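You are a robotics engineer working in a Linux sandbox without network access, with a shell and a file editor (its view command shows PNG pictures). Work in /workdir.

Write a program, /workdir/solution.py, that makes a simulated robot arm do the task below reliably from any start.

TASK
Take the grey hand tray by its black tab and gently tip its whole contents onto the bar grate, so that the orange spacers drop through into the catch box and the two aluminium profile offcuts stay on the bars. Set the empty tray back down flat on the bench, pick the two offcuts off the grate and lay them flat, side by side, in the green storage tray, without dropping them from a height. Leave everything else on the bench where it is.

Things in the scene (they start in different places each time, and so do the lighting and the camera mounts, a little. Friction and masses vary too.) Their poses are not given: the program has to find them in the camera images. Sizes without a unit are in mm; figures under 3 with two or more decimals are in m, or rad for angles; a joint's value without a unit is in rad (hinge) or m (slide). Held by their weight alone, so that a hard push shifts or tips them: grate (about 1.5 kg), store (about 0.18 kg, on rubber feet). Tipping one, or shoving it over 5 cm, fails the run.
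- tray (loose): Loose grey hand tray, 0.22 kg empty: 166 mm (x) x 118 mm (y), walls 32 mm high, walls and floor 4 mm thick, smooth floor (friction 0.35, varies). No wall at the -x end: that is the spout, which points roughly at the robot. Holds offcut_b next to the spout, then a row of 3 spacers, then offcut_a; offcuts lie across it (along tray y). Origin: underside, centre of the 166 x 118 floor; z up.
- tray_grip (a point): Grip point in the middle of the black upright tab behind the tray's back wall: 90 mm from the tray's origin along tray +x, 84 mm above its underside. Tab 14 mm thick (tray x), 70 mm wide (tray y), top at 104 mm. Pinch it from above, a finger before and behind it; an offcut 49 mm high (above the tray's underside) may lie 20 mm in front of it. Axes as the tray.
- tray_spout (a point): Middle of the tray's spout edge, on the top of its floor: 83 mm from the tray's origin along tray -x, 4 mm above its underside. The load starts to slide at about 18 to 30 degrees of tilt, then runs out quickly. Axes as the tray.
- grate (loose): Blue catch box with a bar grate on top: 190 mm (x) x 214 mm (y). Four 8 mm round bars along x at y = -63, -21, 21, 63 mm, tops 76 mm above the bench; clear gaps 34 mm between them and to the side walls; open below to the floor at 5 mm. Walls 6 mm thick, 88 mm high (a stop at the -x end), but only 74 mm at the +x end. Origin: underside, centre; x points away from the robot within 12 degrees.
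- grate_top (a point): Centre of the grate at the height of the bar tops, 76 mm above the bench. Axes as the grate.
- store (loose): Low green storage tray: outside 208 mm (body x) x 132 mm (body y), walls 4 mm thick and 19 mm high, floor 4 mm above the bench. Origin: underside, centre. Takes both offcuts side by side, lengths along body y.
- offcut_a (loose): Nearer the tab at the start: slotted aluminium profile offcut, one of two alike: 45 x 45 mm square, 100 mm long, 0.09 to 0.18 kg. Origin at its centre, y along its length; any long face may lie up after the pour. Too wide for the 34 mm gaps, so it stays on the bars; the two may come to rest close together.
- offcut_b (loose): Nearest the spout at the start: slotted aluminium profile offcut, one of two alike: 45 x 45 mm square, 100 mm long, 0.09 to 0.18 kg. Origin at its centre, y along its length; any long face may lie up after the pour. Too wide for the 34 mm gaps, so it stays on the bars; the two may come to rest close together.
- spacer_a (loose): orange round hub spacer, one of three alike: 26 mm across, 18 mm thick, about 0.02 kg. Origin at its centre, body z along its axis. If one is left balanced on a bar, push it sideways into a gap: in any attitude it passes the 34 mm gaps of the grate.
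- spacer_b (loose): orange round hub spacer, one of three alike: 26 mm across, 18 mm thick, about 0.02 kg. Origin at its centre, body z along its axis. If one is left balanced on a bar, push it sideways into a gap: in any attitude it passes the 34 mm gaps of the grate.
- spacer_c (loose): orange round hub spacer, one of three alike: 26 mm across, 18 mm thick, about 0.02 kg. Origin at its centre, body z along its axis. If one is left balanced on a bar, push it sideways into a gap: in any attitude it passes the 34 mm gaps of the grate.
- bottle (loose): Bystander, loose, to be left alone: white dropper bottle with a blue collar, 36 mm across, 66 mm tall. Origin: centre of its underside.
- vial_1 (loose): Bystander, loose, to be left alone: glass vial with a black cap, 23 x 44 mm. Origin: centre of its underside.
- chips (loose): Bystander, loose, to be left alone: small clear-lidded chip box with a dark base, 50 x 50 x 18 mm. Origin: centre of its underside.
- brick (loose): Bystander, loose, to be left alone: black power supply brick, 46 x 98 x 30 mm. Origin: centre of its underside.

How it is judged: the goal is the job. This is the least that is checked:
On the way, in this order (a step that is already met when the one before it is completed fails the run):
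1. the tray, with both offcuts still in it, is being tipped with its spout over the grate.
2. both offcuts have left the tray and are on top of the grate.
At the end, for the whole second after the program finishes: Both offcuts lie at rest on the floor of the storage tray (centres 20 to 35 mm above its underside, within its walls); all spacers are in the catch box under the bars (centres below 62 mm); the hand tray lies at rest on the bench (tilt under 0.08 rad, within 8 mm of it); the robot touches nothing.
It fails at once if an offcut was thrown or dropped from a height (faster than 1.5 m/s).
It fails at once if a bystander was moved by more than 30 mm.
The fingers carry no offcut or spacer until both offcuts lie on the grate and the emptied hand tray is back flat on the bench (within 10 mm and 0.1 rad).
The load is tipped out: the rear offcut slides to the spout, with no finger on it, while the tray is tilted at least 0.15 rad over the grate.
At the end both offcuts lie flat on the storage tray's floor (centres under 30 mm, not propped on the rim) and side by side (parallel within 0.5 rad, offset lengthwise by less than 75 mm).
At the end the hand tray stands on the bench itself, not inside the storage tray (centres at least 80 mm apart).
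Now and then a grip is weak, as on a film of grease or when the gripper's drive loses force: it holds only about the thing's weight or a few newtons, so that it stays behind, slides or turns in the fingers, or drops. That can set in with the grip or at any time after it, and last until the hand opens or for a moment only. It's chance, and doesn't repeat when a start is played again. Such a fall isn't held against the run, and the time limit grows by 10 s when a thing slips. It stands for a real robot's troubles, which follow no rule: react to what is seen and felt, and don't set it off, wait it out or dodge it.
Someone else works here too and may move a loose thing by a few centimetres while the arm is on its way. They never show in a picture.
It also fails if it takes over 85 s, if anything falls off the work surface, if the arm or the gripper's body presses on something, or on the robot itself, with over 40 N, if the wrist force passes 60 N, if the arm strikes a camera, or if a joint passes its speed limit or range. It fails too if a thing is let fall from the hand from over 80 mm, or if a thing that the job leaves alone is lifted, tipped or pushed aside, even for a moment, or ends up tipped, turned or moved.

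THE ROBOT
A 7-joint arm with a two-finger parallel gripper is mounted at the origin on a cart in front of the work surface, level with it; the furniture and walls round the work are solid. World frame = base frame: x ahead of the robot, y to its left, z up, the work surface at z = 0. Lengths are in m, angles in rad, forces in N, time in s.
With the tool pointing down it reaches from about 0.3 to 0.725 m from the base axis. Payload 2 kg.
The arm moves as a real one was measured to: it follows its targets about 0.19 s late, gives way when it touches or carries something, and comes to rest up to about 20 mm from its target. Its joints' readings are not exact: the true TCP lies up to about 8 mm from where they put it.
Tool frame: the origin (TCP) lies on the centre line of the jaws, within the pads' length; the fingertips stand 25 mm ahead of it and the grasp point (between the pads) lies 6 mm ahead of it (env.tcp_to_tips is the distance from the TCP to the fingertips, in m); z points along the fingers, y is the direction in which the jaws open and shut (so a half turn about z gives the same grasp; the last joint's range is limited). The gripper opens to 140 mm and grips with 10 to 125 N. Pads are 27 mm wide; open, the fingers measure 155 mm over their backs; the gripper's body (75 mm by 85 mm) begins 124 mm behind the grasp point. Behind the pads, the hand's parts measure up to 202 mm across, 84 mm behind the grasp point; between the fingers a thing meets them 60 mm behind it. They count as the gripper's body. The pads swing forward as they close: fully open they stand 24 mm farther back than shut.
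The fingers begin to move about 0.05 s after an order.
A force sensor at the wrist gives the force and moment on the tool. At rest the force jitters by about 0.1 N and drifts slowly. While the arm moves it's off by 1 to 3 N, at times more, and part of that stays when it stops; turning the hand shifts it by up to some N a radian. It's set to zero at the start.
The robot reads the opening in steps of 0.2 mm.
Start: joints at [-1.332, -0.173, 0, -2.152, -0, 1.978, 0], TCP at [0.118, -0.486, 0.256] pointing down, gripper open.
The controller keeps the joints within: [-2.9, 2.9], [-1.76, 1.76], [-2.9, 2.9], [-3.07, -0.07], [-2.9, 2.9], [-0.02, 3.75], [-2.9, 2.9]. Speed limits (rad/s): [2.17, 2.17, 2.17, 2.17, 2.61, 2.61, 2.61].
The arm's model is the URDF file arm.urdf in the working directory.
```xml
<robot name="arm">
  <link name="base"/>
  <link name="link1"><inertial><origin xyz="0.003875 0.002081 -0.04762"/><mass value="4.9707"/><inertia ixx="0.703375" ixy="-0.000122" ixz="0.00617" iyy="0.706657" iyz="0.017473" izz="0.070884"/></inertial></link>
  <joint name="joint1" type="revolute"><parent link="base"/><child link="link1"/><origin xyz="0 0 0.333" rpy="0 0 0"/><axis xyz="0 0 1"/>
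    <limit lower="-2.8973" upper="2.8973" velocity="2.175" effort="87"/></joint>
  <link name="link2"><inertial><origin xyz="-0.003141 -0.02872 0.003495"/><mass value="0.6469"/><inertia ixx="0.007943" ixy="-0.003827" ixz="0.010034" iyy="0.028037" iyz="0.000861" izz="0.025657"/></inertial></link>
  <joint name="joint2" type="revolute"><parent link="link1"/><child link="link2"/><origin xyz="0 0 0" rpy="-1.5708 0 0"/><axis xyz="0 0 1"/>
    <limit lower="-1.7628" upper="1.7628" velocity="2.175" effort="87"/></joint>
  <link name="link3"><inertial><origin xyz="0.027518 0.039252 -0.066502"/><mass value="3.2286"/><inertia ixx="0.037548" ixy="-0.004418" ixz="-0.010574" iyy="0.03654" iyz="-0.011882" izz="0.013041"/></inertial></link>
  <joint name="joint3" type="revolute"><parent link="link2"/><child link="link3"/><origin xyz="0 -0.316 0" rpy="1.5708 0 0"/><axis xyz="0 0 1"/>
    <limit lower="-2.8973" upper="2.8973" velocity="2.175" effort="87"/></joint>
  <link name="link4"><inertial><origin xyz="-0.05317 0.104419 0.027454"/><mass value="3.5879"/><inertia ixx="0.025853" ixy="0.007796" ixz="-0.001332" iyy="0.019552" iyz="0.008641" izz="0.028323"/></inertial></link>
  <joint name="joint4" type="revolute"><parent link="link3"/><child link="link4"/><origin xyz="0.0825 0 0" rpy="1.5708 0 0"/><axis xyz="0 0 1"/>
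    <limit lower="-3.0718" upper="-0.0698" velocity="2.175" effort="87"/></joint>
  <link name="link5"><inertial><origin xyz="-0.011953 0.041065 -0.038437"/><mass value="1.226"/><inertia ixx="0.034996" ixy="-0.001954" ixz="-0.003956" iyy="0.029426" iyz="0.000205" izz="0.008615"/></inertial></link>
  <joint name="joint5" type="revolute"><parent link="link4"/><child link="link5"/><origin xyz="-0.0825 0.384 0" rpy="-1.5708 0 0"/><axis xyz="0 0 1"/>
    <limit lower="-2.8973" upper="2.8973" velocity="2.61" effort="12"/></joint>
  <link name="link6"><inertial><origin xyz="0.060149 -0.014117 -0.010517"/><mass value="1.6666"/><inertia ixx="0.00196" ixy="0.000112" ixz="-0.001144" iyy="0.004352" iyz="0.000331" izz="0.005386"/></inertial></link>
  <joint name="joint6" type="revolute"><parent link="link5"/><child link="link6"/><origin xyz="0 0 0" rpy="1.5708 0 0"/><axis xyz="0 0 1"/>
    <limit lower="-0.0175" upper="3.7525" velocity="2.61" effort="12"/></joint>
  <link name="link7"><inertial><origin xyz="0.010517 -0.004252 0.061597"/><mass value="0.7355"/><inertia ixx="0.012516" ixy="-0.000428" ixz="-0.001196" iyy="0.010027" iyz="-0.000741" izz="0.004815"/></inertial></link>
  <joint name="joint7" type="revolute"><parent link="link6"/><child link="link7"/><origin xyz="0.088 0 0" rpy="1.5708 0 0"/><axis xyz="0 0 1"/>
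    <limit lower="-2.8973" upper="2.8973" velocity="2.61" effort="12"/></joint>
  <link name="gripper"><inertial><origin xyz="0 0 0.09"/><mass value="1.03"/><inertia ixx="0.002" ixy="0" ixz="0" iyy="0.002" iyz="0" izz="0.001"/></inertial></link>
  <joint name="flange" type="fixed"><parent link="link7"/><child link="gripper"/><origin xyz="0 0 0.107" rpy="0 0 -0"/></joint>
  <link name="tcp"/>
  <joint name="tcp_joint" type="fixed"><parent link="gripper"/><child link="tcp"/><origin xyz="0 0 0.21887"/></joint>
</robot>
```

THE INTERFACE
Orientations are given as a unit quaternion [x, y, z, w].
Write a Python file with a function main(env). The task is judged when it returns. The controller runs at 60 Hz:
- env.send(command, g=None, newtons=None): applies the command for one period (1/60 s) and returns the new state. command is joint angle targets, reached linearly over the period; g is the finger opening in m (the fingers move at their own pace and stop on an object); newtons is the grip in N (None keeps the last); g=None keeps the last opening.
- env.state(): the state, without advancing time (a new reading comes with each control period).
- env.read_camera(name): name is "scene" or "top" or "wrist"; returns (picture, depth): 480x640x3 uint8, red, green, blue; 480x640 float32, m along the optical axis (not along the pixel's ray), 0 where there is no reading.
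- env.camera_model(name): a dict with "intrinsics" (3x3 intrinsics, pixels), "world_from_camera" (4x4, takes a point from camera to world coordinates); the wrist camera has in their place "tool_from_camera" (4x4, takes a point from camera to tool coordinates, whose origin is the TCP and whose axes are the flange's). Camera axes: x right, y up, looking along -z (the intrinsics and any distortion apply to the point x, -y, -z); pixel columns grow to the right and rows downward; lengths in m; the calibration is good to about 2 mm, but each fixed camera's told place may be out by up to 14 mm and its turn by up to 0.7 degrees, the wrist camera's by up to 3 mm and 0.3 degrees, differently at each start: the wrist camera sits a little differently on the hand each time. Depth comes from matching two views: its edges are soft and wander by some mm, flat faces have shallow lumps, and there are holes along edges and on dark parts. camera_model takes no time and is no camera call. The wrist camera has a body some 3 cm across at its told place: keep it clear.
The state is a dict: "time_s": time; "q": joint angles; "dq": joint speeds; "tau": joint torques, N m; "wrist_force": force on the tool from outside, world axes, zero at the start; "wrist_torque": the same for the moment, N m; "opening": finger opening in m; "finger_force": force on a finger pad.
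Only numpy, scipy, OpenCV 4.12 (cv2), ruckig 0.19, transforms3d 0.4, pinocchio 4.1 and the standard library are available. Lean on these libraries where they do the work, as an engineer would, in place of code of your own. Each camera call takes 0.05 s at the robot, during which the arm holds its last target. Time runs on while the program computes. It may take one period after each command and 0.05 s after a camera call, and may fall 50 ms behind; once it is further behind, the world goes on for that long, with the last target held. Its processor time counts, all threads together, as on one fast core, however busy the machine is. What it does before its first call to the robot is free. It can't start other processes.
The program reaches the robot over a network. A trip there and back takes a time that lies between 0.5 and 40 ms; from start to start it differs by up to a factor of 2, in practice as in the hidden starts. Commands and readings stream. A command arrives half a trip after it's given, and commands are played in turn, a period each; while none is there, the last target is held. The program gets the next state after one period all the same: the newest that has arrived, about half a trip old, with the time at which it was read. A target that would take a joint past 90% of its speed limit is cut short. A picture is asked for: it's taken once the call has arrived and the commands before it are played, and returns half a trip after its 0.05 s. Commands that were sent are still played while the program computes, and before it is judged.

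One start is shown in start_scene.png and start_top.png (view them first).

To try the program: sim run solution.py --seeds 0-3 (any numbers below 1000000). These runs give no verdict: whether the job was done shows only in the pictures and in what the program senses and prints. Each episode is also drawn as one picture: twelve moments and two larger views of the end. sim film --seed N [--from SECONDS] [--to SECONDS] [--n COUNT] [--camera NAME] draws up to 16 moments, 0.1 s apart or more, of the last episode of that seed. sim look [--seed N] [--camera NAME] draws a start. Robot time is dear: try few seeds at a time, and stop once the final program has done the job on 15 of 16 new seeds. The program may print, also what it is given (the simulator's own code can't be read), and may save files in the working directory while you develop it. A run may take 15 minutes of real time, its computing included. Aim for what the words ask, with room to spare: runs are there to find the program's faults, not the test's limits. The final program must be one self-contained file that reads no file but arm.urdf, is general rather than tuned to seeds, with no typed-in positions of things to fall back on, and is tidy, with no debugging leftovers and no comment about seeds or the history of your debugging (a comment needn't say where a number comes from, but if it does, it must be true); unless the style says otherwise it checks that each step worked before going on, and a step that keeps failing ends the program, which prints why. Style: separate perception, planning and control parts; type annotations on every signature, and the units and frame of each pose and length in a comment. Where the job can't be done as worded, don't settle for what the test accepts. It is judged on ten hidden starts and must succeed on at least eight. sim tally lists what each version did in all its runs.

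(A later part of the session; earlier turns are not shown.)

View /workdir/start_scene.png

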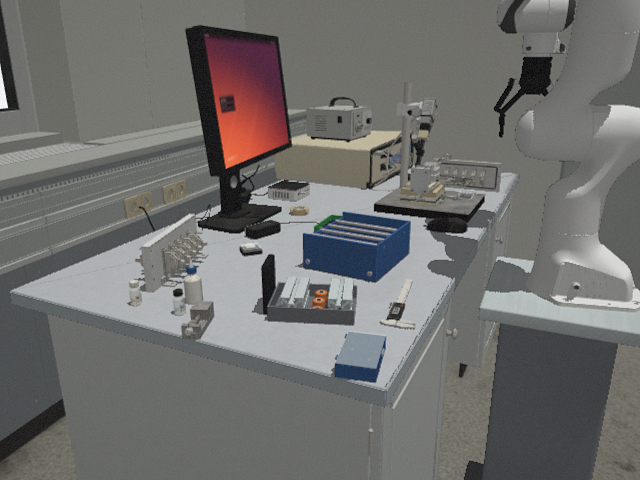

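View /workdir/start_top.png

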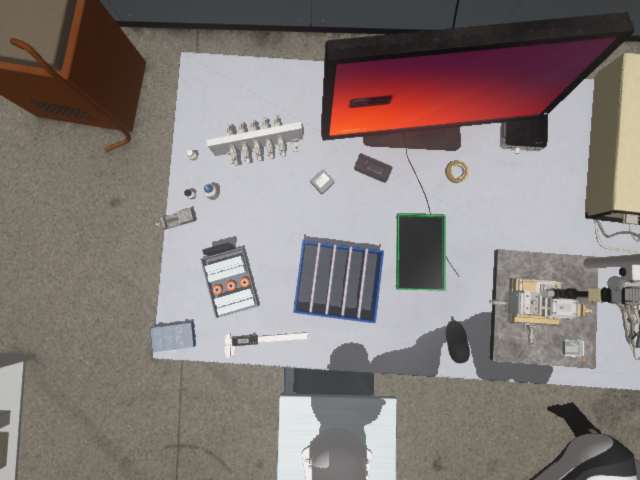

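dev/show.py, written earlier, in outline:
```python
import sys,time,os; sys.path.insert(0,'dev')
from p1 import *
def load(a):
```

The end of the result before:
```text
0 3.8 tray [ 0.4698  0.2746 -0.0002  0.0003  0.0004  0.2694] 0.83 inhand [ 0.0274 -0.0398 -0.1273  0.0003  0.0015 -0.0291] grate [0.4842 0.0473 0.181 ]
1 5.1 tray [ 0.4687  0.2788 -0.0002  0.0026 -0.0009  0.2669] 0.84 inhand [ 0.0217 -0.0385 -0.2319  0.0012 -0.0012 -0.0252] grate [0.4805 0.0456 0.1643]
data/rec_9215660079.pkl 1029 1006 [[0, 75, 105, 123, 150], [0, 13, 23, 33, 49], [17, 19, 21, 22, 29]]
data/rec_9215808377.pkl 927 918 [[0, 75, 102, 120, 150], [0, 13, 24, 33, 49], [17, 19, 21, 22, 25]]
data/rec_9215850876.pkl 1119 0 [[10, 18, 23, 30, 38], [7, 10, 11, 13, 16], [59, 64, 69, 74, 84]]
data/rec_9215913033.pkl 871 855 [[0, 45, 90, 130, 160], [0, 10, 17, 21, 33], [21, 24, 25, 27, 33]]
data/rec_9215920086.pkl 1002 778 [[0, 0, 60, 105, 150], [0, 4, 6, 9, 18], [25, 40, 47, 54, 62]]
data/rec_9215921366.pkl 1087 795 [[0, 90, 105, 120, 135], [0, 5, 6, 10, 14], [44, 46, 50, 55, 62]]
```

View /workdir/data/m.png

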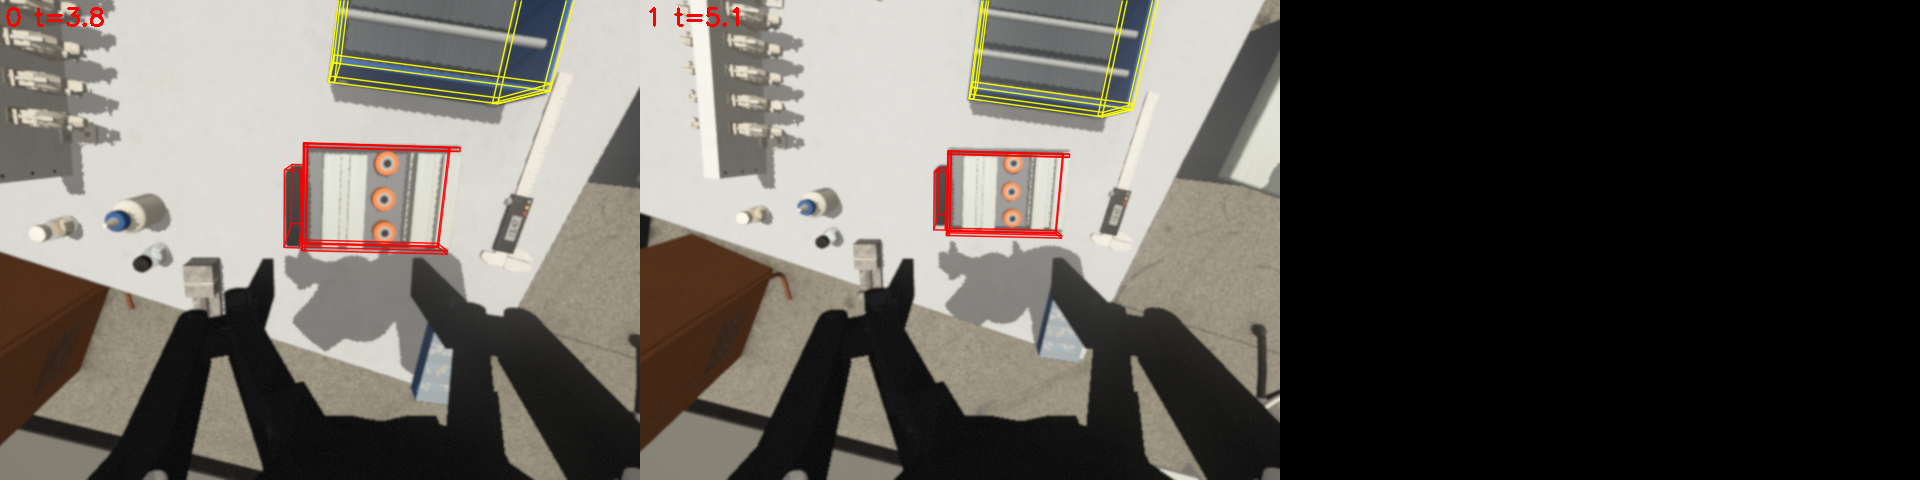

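```bash
cd /workdir; cat > dev/col.py <<'E'
import sys; sys.path.insert(0,'dev')
from show import *
for f in sorted(glob.glob('data/rec_*'))[2:]:
  R=pickle.load(open(f,'rb')); S=[s for s in R['shots'] if s['name']=='wrist']; acc={k:[] for k in('bench','grate','store','off','tray','orange')}
  for s in S:
    v=view(R,s); m=R['cams']['wrist']; P=cloud(s['dep'],m['intrinsics'],v.camera).reshape(-1,3); C=s['rgb'].reshape(-1,3).astype(float); ok=s['dep'].ravel()>0
    g,st,tr=s['known']; G=locate_grate(v,g); St=locate_store(v,st); T,sh=track_tray(v,tr)
    b=C[ok&(abs(P[:,2])<.002)]; w=np.median(b/b.mean(1,keepdims=True).clip(1),0); C=C/w; acc['bench'].append(C[ok&(abs(P[:,2])<.002)][::20])
    if G is not None: acc['grate'].append(C[ok&np.any([within(P,G,*(x+[[0,0,.045],[0,0,-.015]])) for x in GRATE],0)])
    if St is not None: acc['store'].append(C[ok&np.any([within(P,St,*(x+[[0,0,.008],[0,0,0]])) for x in STORE],0)])
    if sh>.7: acc['tray'].append(C[ok&within(P,T,*box((-83,80),(-59,59),(2.5,6)))]); acc['off'].append(C[ok&within(P,T,*TRAY_LOAD_TOP+[[0,0,-.002],[0,0,.002]])]); 
    if sh>.7 and s['st']['time_s']<12: acc['orange'].append(C[ok&within(P,T,*box((-20,5),(-50,50),(19,24)))])
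  print(f,w.round(2))
  for k,a in acc.items():
    if not a: continue
    a=np.vstack(a); r,g,b=a.T; V=a.max(1); pc=lambda x:np.percentile(x,[2,15,50,85,98]).round(2)
    print('  ',k.ljust(7),'V',pc(V).astype(int),'b-r',pc(b-r).astype(int),'(b-r)/V',pc((b-r)/V),'g-max',pc(g-np.maximum(r,b)).astype(int),pc((g-np.maximum(r,b))/V))
E
python dev/col.py; for s in 11 12 13 14 15 16 17 18 19 20 21 22; do sim look --seed $s --camera top >/dev/null; done;  python -c "
import cv2,numpy as np
im=[cv2.imread(f'pics/look_{s}.png')[100:400,130:530] for s in range(11,23)]
cv2.imwrite('data/m.png',np.vstack([np.hstack(im[i*4:i*4+4]) for i in range(3)]))
"
```

View /workdir/data/m.png

```text
data/rec_9215808377.pkl [0.98 1.   1.01]
   bench   V [108 124 219 233 238] b-r [-1  0  0  1  3] (b-r)/V [-0.01 -0.   -0.    0.01  0.02] g-max [-2 -1  0  0  0] [-0.02 -0.01 -0.    0.    0.01]
   grate   V [ 80  85  92 100 187] b-r [ 48  53  58  62 116] (b-r)/V [0.47 0.61 0.63 0.65 0.66] g-max [-71 -38 -35 -32 -29] [-0.4  -0.39 -0.38 -0.37 -0.3 ]
   store   V [ 82  93 112 176 199] b-r [ 6 10 14 20 23] (b-r)/V [0.06 0.1  0.12 0.13 0.15] g-max [27 41 50 75 86] [0.26 0.41 0.46 0.47 0.48]
   off     V [126 135 157 248 255] b-r [-11 -10  -6  -4  -3] (b-r)/V [-0.05 -0.05 -0.04 -0.03 -0.03] g-max [-7 -6 -3 -1  0] [-0.03 -0.03 -0.02 -0.01 -0.01]
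   tray    V [ 74  88 144 152 158] b-r [0 2 3 5 6] (b-r)/V [-0.    0.02  0.03  0.04  0.05] g-max [-3 -1  0  0  1] [-0.03 -0.02 -0.01  0.    0.01]
   orange  V [ 26 104 163 249 256] b-r [-185 -164  -93    0    1] (b-r)/V [-0.78 -0.76 -0.5  -0.01  0.02] g-max [-106  -95  -60    0    0] [-0.48 -0.47 -0.32 -0.01  0.01]
data/rec_9215850876.pkl [1.01 1.01 0.98]
   bench   V [126 188 217 221 223] b-r [-3 -1  0  1  2] (b-r)/V [-0.02 -0.01  0.    0.01  0.01] g-max [-2 -1  0  0  1] [-0.01 -0.01 -0.    0.    0.  ]
   grate   V [ 77  86 148 175 181] b-r [ 2 26 53 88 93] (b-r)/V [0.02 0.29 0.48 0.51 0.53] g-max [-60 -57 -34 -18   0] [-0.34 -0.33 -0.31 -0.2  -0.  ]
   off     V [187 220 224 228 231] b-r [-6 -4 -1  0  0] (b-r)/V [-0.03 -0.02 -0.01 -0.    0.  ] g-max [0 1 2 3 3] [0.   0.01 0.01 0.01 0.01]
   tray    V [105 138 153 158 163] b-r [-13   0   0   2   3] (b-r)/V [-0.09 -0.    0.01  0.02  0.03] g-max [-10  -2  -1   0   0] [-0.07 -0.01 -0.01  0.    0.01]
   orange  V [ 82 146 225 241 244] b-r [-154 -146  -84   -4   -2] (b-r)/V [-0.65 -0.61 -0.37 -0.03 -0.01] g-max [-95 -90 -55  -2   0] [-0.42 -0.38 -0.25 -0.02 -0.  ]
data/rec_9215913033.pkl [0.99 1.01 1.  ]
   bench   V [116 227 236 237 238] b-r [-1  0  0  0  1] (b-r)/V [-0.01 -0.    0.    0.    0.01] g-max [-1  0  0  0  1] [-0.   -0.   -0.    0.    0.01]
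   grate   V [ 79  82  84  90 193] b-r [ 48  50  52  56 121] (b-r)/V [0.54 0.6  0.62 0.64 0.66] g-max [-73 -34 -31 -30 -28] [-0.4  -0.38 -0.37 -0.36 -0.33]
   store   V [ 92  98 160 212 222] b-r [ 9 11 18 25 27] (b-r)/V [0.06 0.11 0.12 0.13 0.14] g-max [40 45 72 94 99] [0.28 0.43 0.47 0.48 0.49]
   off     V [113 119 125 242 246] b-r [-4 -3 -2 -1  0] (b-r)/V [-0.03 -0.02 -0.02 -0.01 -0.01] g-max [-2 -1  0  1  1] [-0.01 -0.    0.    0.01  0.01]
   tray    V [ 82  85 162 180 195] b-r [-2 -1  0  0  1] (b-r)/V [-0.02 -0.01 -0.    0.01  0.02] g-max [-5 -4 -2 -1  0] [-0.04 -0.03 -0.02 -0.01 -0.  ]
   orange  V [ 26  86 140 156 184] b-r [-123 -118  -81   -2    0] (b-r)/V [-0.78 -0.77 -0.56 -0.03  0.03] g-max [-78 -75 -55  -3   0] [-0.49 -0.48 -0.38 -0.04 -0.01]
data/rec_9215920086.pkl [0.99 1.   1.  ]
   bench   V [112 136 220 236 238] b-r [-1  0  0  0  1] (b-r)/V [-0.01 -0.   -0.    0.01  0.01] g-max [-1 -1  0  0  0] [-0.01 -0.   -0.    0.    0.01]
   grate   V [ 44  53  58  92 173] b-r [ 26  33  37  55 107] (b-r)/V [0.33 0.6  0.64 0.67 0.72] g-max [-66 -33 -22 -20 -15] [-0.44 -0.41 -0.39 -0.37 -0.22]
   store   V [ 63  80 114 187 210] b-r [ 5  9 13 21 24] (b-r)/V [0.05 0.1  0.12 0.14 0.16] g-max [25 35 50 78 88] [0.21 0.4  0.46 0.48 0.49]
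   off     V [123 210 227 242 249] b-r [-3 -2 -2 -1  0] (b-r)/V [-0.02 -0.01 -0.01 -0.   -0.  ] g-max [-1 -1  0  0  1] [-0.01 -0.   -0.    0.    0.01]
   tray    V [ 73  96 156 196 209] b-r [-5 -4 -3 -1  0] (b-r)/V [-0.03 -0.03 -0.02 -0.01  0.  ] g-max [-2 -1  0  0  1] [-0.02 -0.01 -0.    0.    0.01]
   orange  V [ 41 136 230 251 255] b-r [-187 -181 -112   -3    0] (b-r)/V [-0.79 -0.75 -0.53 -0.03  0.01] g-max [-109 -102  -69   -1    0] [-0.49 -0.43 -0.31 -0.01 -0.  ]
data/rec_9215921366.pkl [0.99 1.   1.  ]
   bench   V [135 210 234 237 238] b-r [-1  0  0  1  2] (b-r)/V [-0.01 -0.    0.    0.    0.01] g-max [-1  0  0  0  0] [-0.01 -0.   -0.    0.    0.  ]
   grate   V [ 57  60  66  74 185] b-r [ 23  27  32  37 101] (b-r)/V [0.31 0.39 0.49 0.59 0.65] g-max [-61 -22 -19 -16 -14] [-0.38 -0.35 -0.3  -0.24 -0.2 ]
   store   V [ 57  69 126 178 197] b-r [ 4  7 12 21 24] (b-r)/V [0.05 0.08 0.11 0.13 0.16] g-max [21 28 48 76 86] [0.22 0.34 0.42 0.47 0.5 ]
   off     V [110 151 161 197 241] b-r [-7 -6 -5 -4 -2] (b-r)/V [-0.04 -0.04 -0.03 -0.03 -0.01] g-max [-7 -6 -5 -4 -2] [-0.04 -0.04 -0.03 -0.03 -0.01]
   tray    V [ 83  88 137 155 159] b-r [0 2 4 5 6] (b-r)/V [0.01 0.02 0.03 0.04 0.05] g-max [-6 -5 -4 -2  0] [-0.05 -0.04 -0.03 -0.02 -0.01]
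   orange  V [ 41  96 147 187 205] b-r [-145 -123  -72    0    0] (b-r)/V [-0.73 -0.71 -0.54 -0.01  0.01] g-max [-92 -79 -50  -3  -1] [-0.47 -0.46 -0.37 -0.04 -0.03]
[ WARN:0@0.122] global loadsave.cpp:275 findDecoder imread_('pics/look_21.png'): can't open/read file: check file path/integrity
Traceback (most recent call last):
  File "<string>", line 3, in <module>
    im=[cv2.imread(f'pics/look_{s}.png')[100:400,130:530] for s in range(11,23)]
        ~~~~~~~~~~~~~~~~~~~~~~~~~~~~~~~~^^^^^^^^^^^^^^^^^
TypeError: 'NoneType' object is not subscriptable
```

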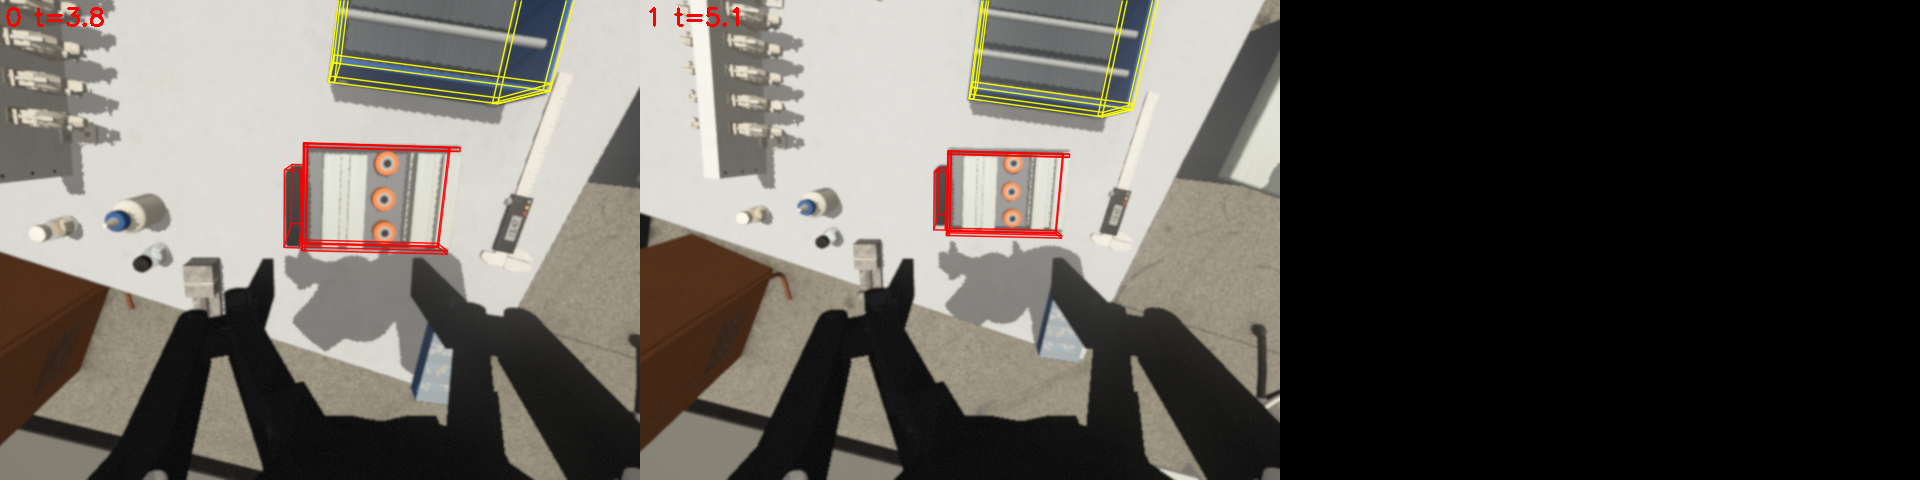

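```bash
cd /workdir; ls pics; sim look --seed 21 --camera top; sim tally; python -c "
import cv2,numpy as np,glob
im=[cv2.imread(f)[100:400,130:530] for f in sorted(glob.glob('pics/look_*'))][:20]
im+=[im[0]*0]*(20-len(im))
cv2.imwrite('data/m.png',np.vstack([np.hstack(im[i*5:i*5+5]) for i in range(4)]))
"
```

View /workdir/data/m.png

```text
film_10_1.png
film_10_2.png
film_10_3.png
film_10_4.png
film_3_0.png
film_5_0.png
film_6_0.png
look_1.png
look_10.png
look_11.png
look_12.png
look_13.png
look_14.png
look_15.png
look_16.png
look_17.png
look_18.png
look_19.png
look_2.png
look_20.png
look_3.png
look_4.png
look_5.png
look_6.png
look_7.png
look_8.png
look_9.png
part_0_0.png
picture: /workdir/pics/look_21.png
version 1, dev/grab.py: 2 runs, on seeds 0-1; peak wrist force 0 N, highest fall 0 mm, largest shift of a thing to be left alone 0 mm
version 2, dev/probe.py: 1 runs, on seeds 0; peak wrist force 2 N, highest fall 0 mm, largest shift of a thing to be left alone 0 mm
version 3, dev/rec.py: 1 runs, on seeds 0; peak wrist force 0 N, highest fall 0 mm, largest shift of a thing to be left alone 0 mm
version 4, dev/rec.py: 1 runs, on seeds 0; peak wrist force 3 N, highest fall 0 mm, largest shift of a thing to be left alone 0 mm
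version 5, dev/rec.py: 5 runs, on seeds 0-4; peak wrist force 8 N, highest fall 54 mm, largest shift of a thing to be left alone 0 mm
The program as it stands hasn't run.
```

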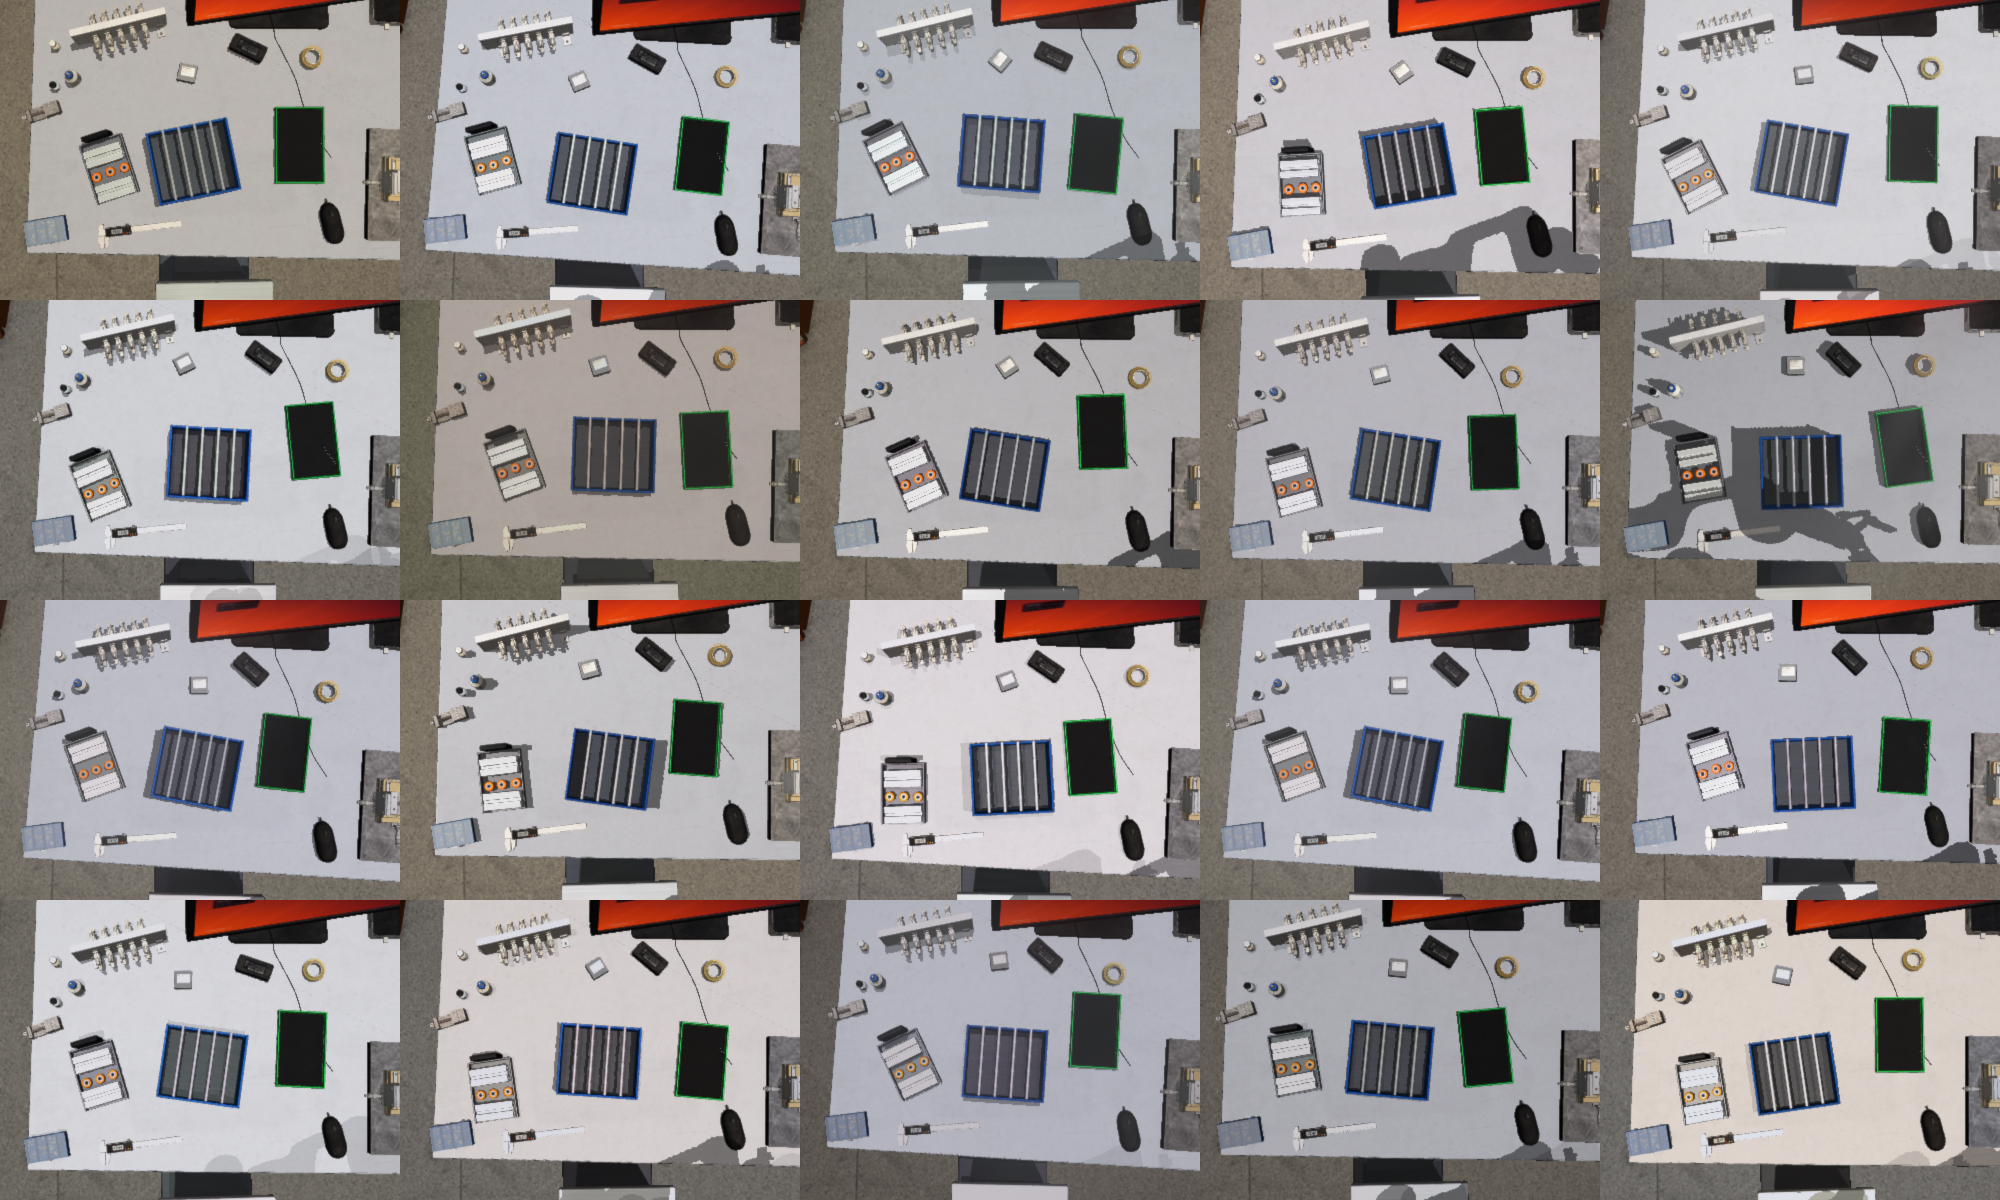

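```bash
cd /workdir; python - <<'E'
import sys; sys.path.insert(0,'dev')
from show import *
o=[];k=Kinematics()
for f in ('9215920086','9215913033','9215921366'):
  R=load(f);L=R['log'];t=np.array([l[1]['time_s'] for l in L]);g=lambda k:np.array([l[1][k] for l in L])
  o+=[('z/open',t,np.c_[[k.forward(q)[2,3] for q in g('q')],g('opening')]),('F',t,g('wrist_force').clip(-10,15)),('ff',t,g('finger_force'))]
cv2.imwrite('data/m2.png',plot(o,w=1800,h=140))
E
```

View /workdir/data/m2.png

View /workdir/pics/film_10_4.png

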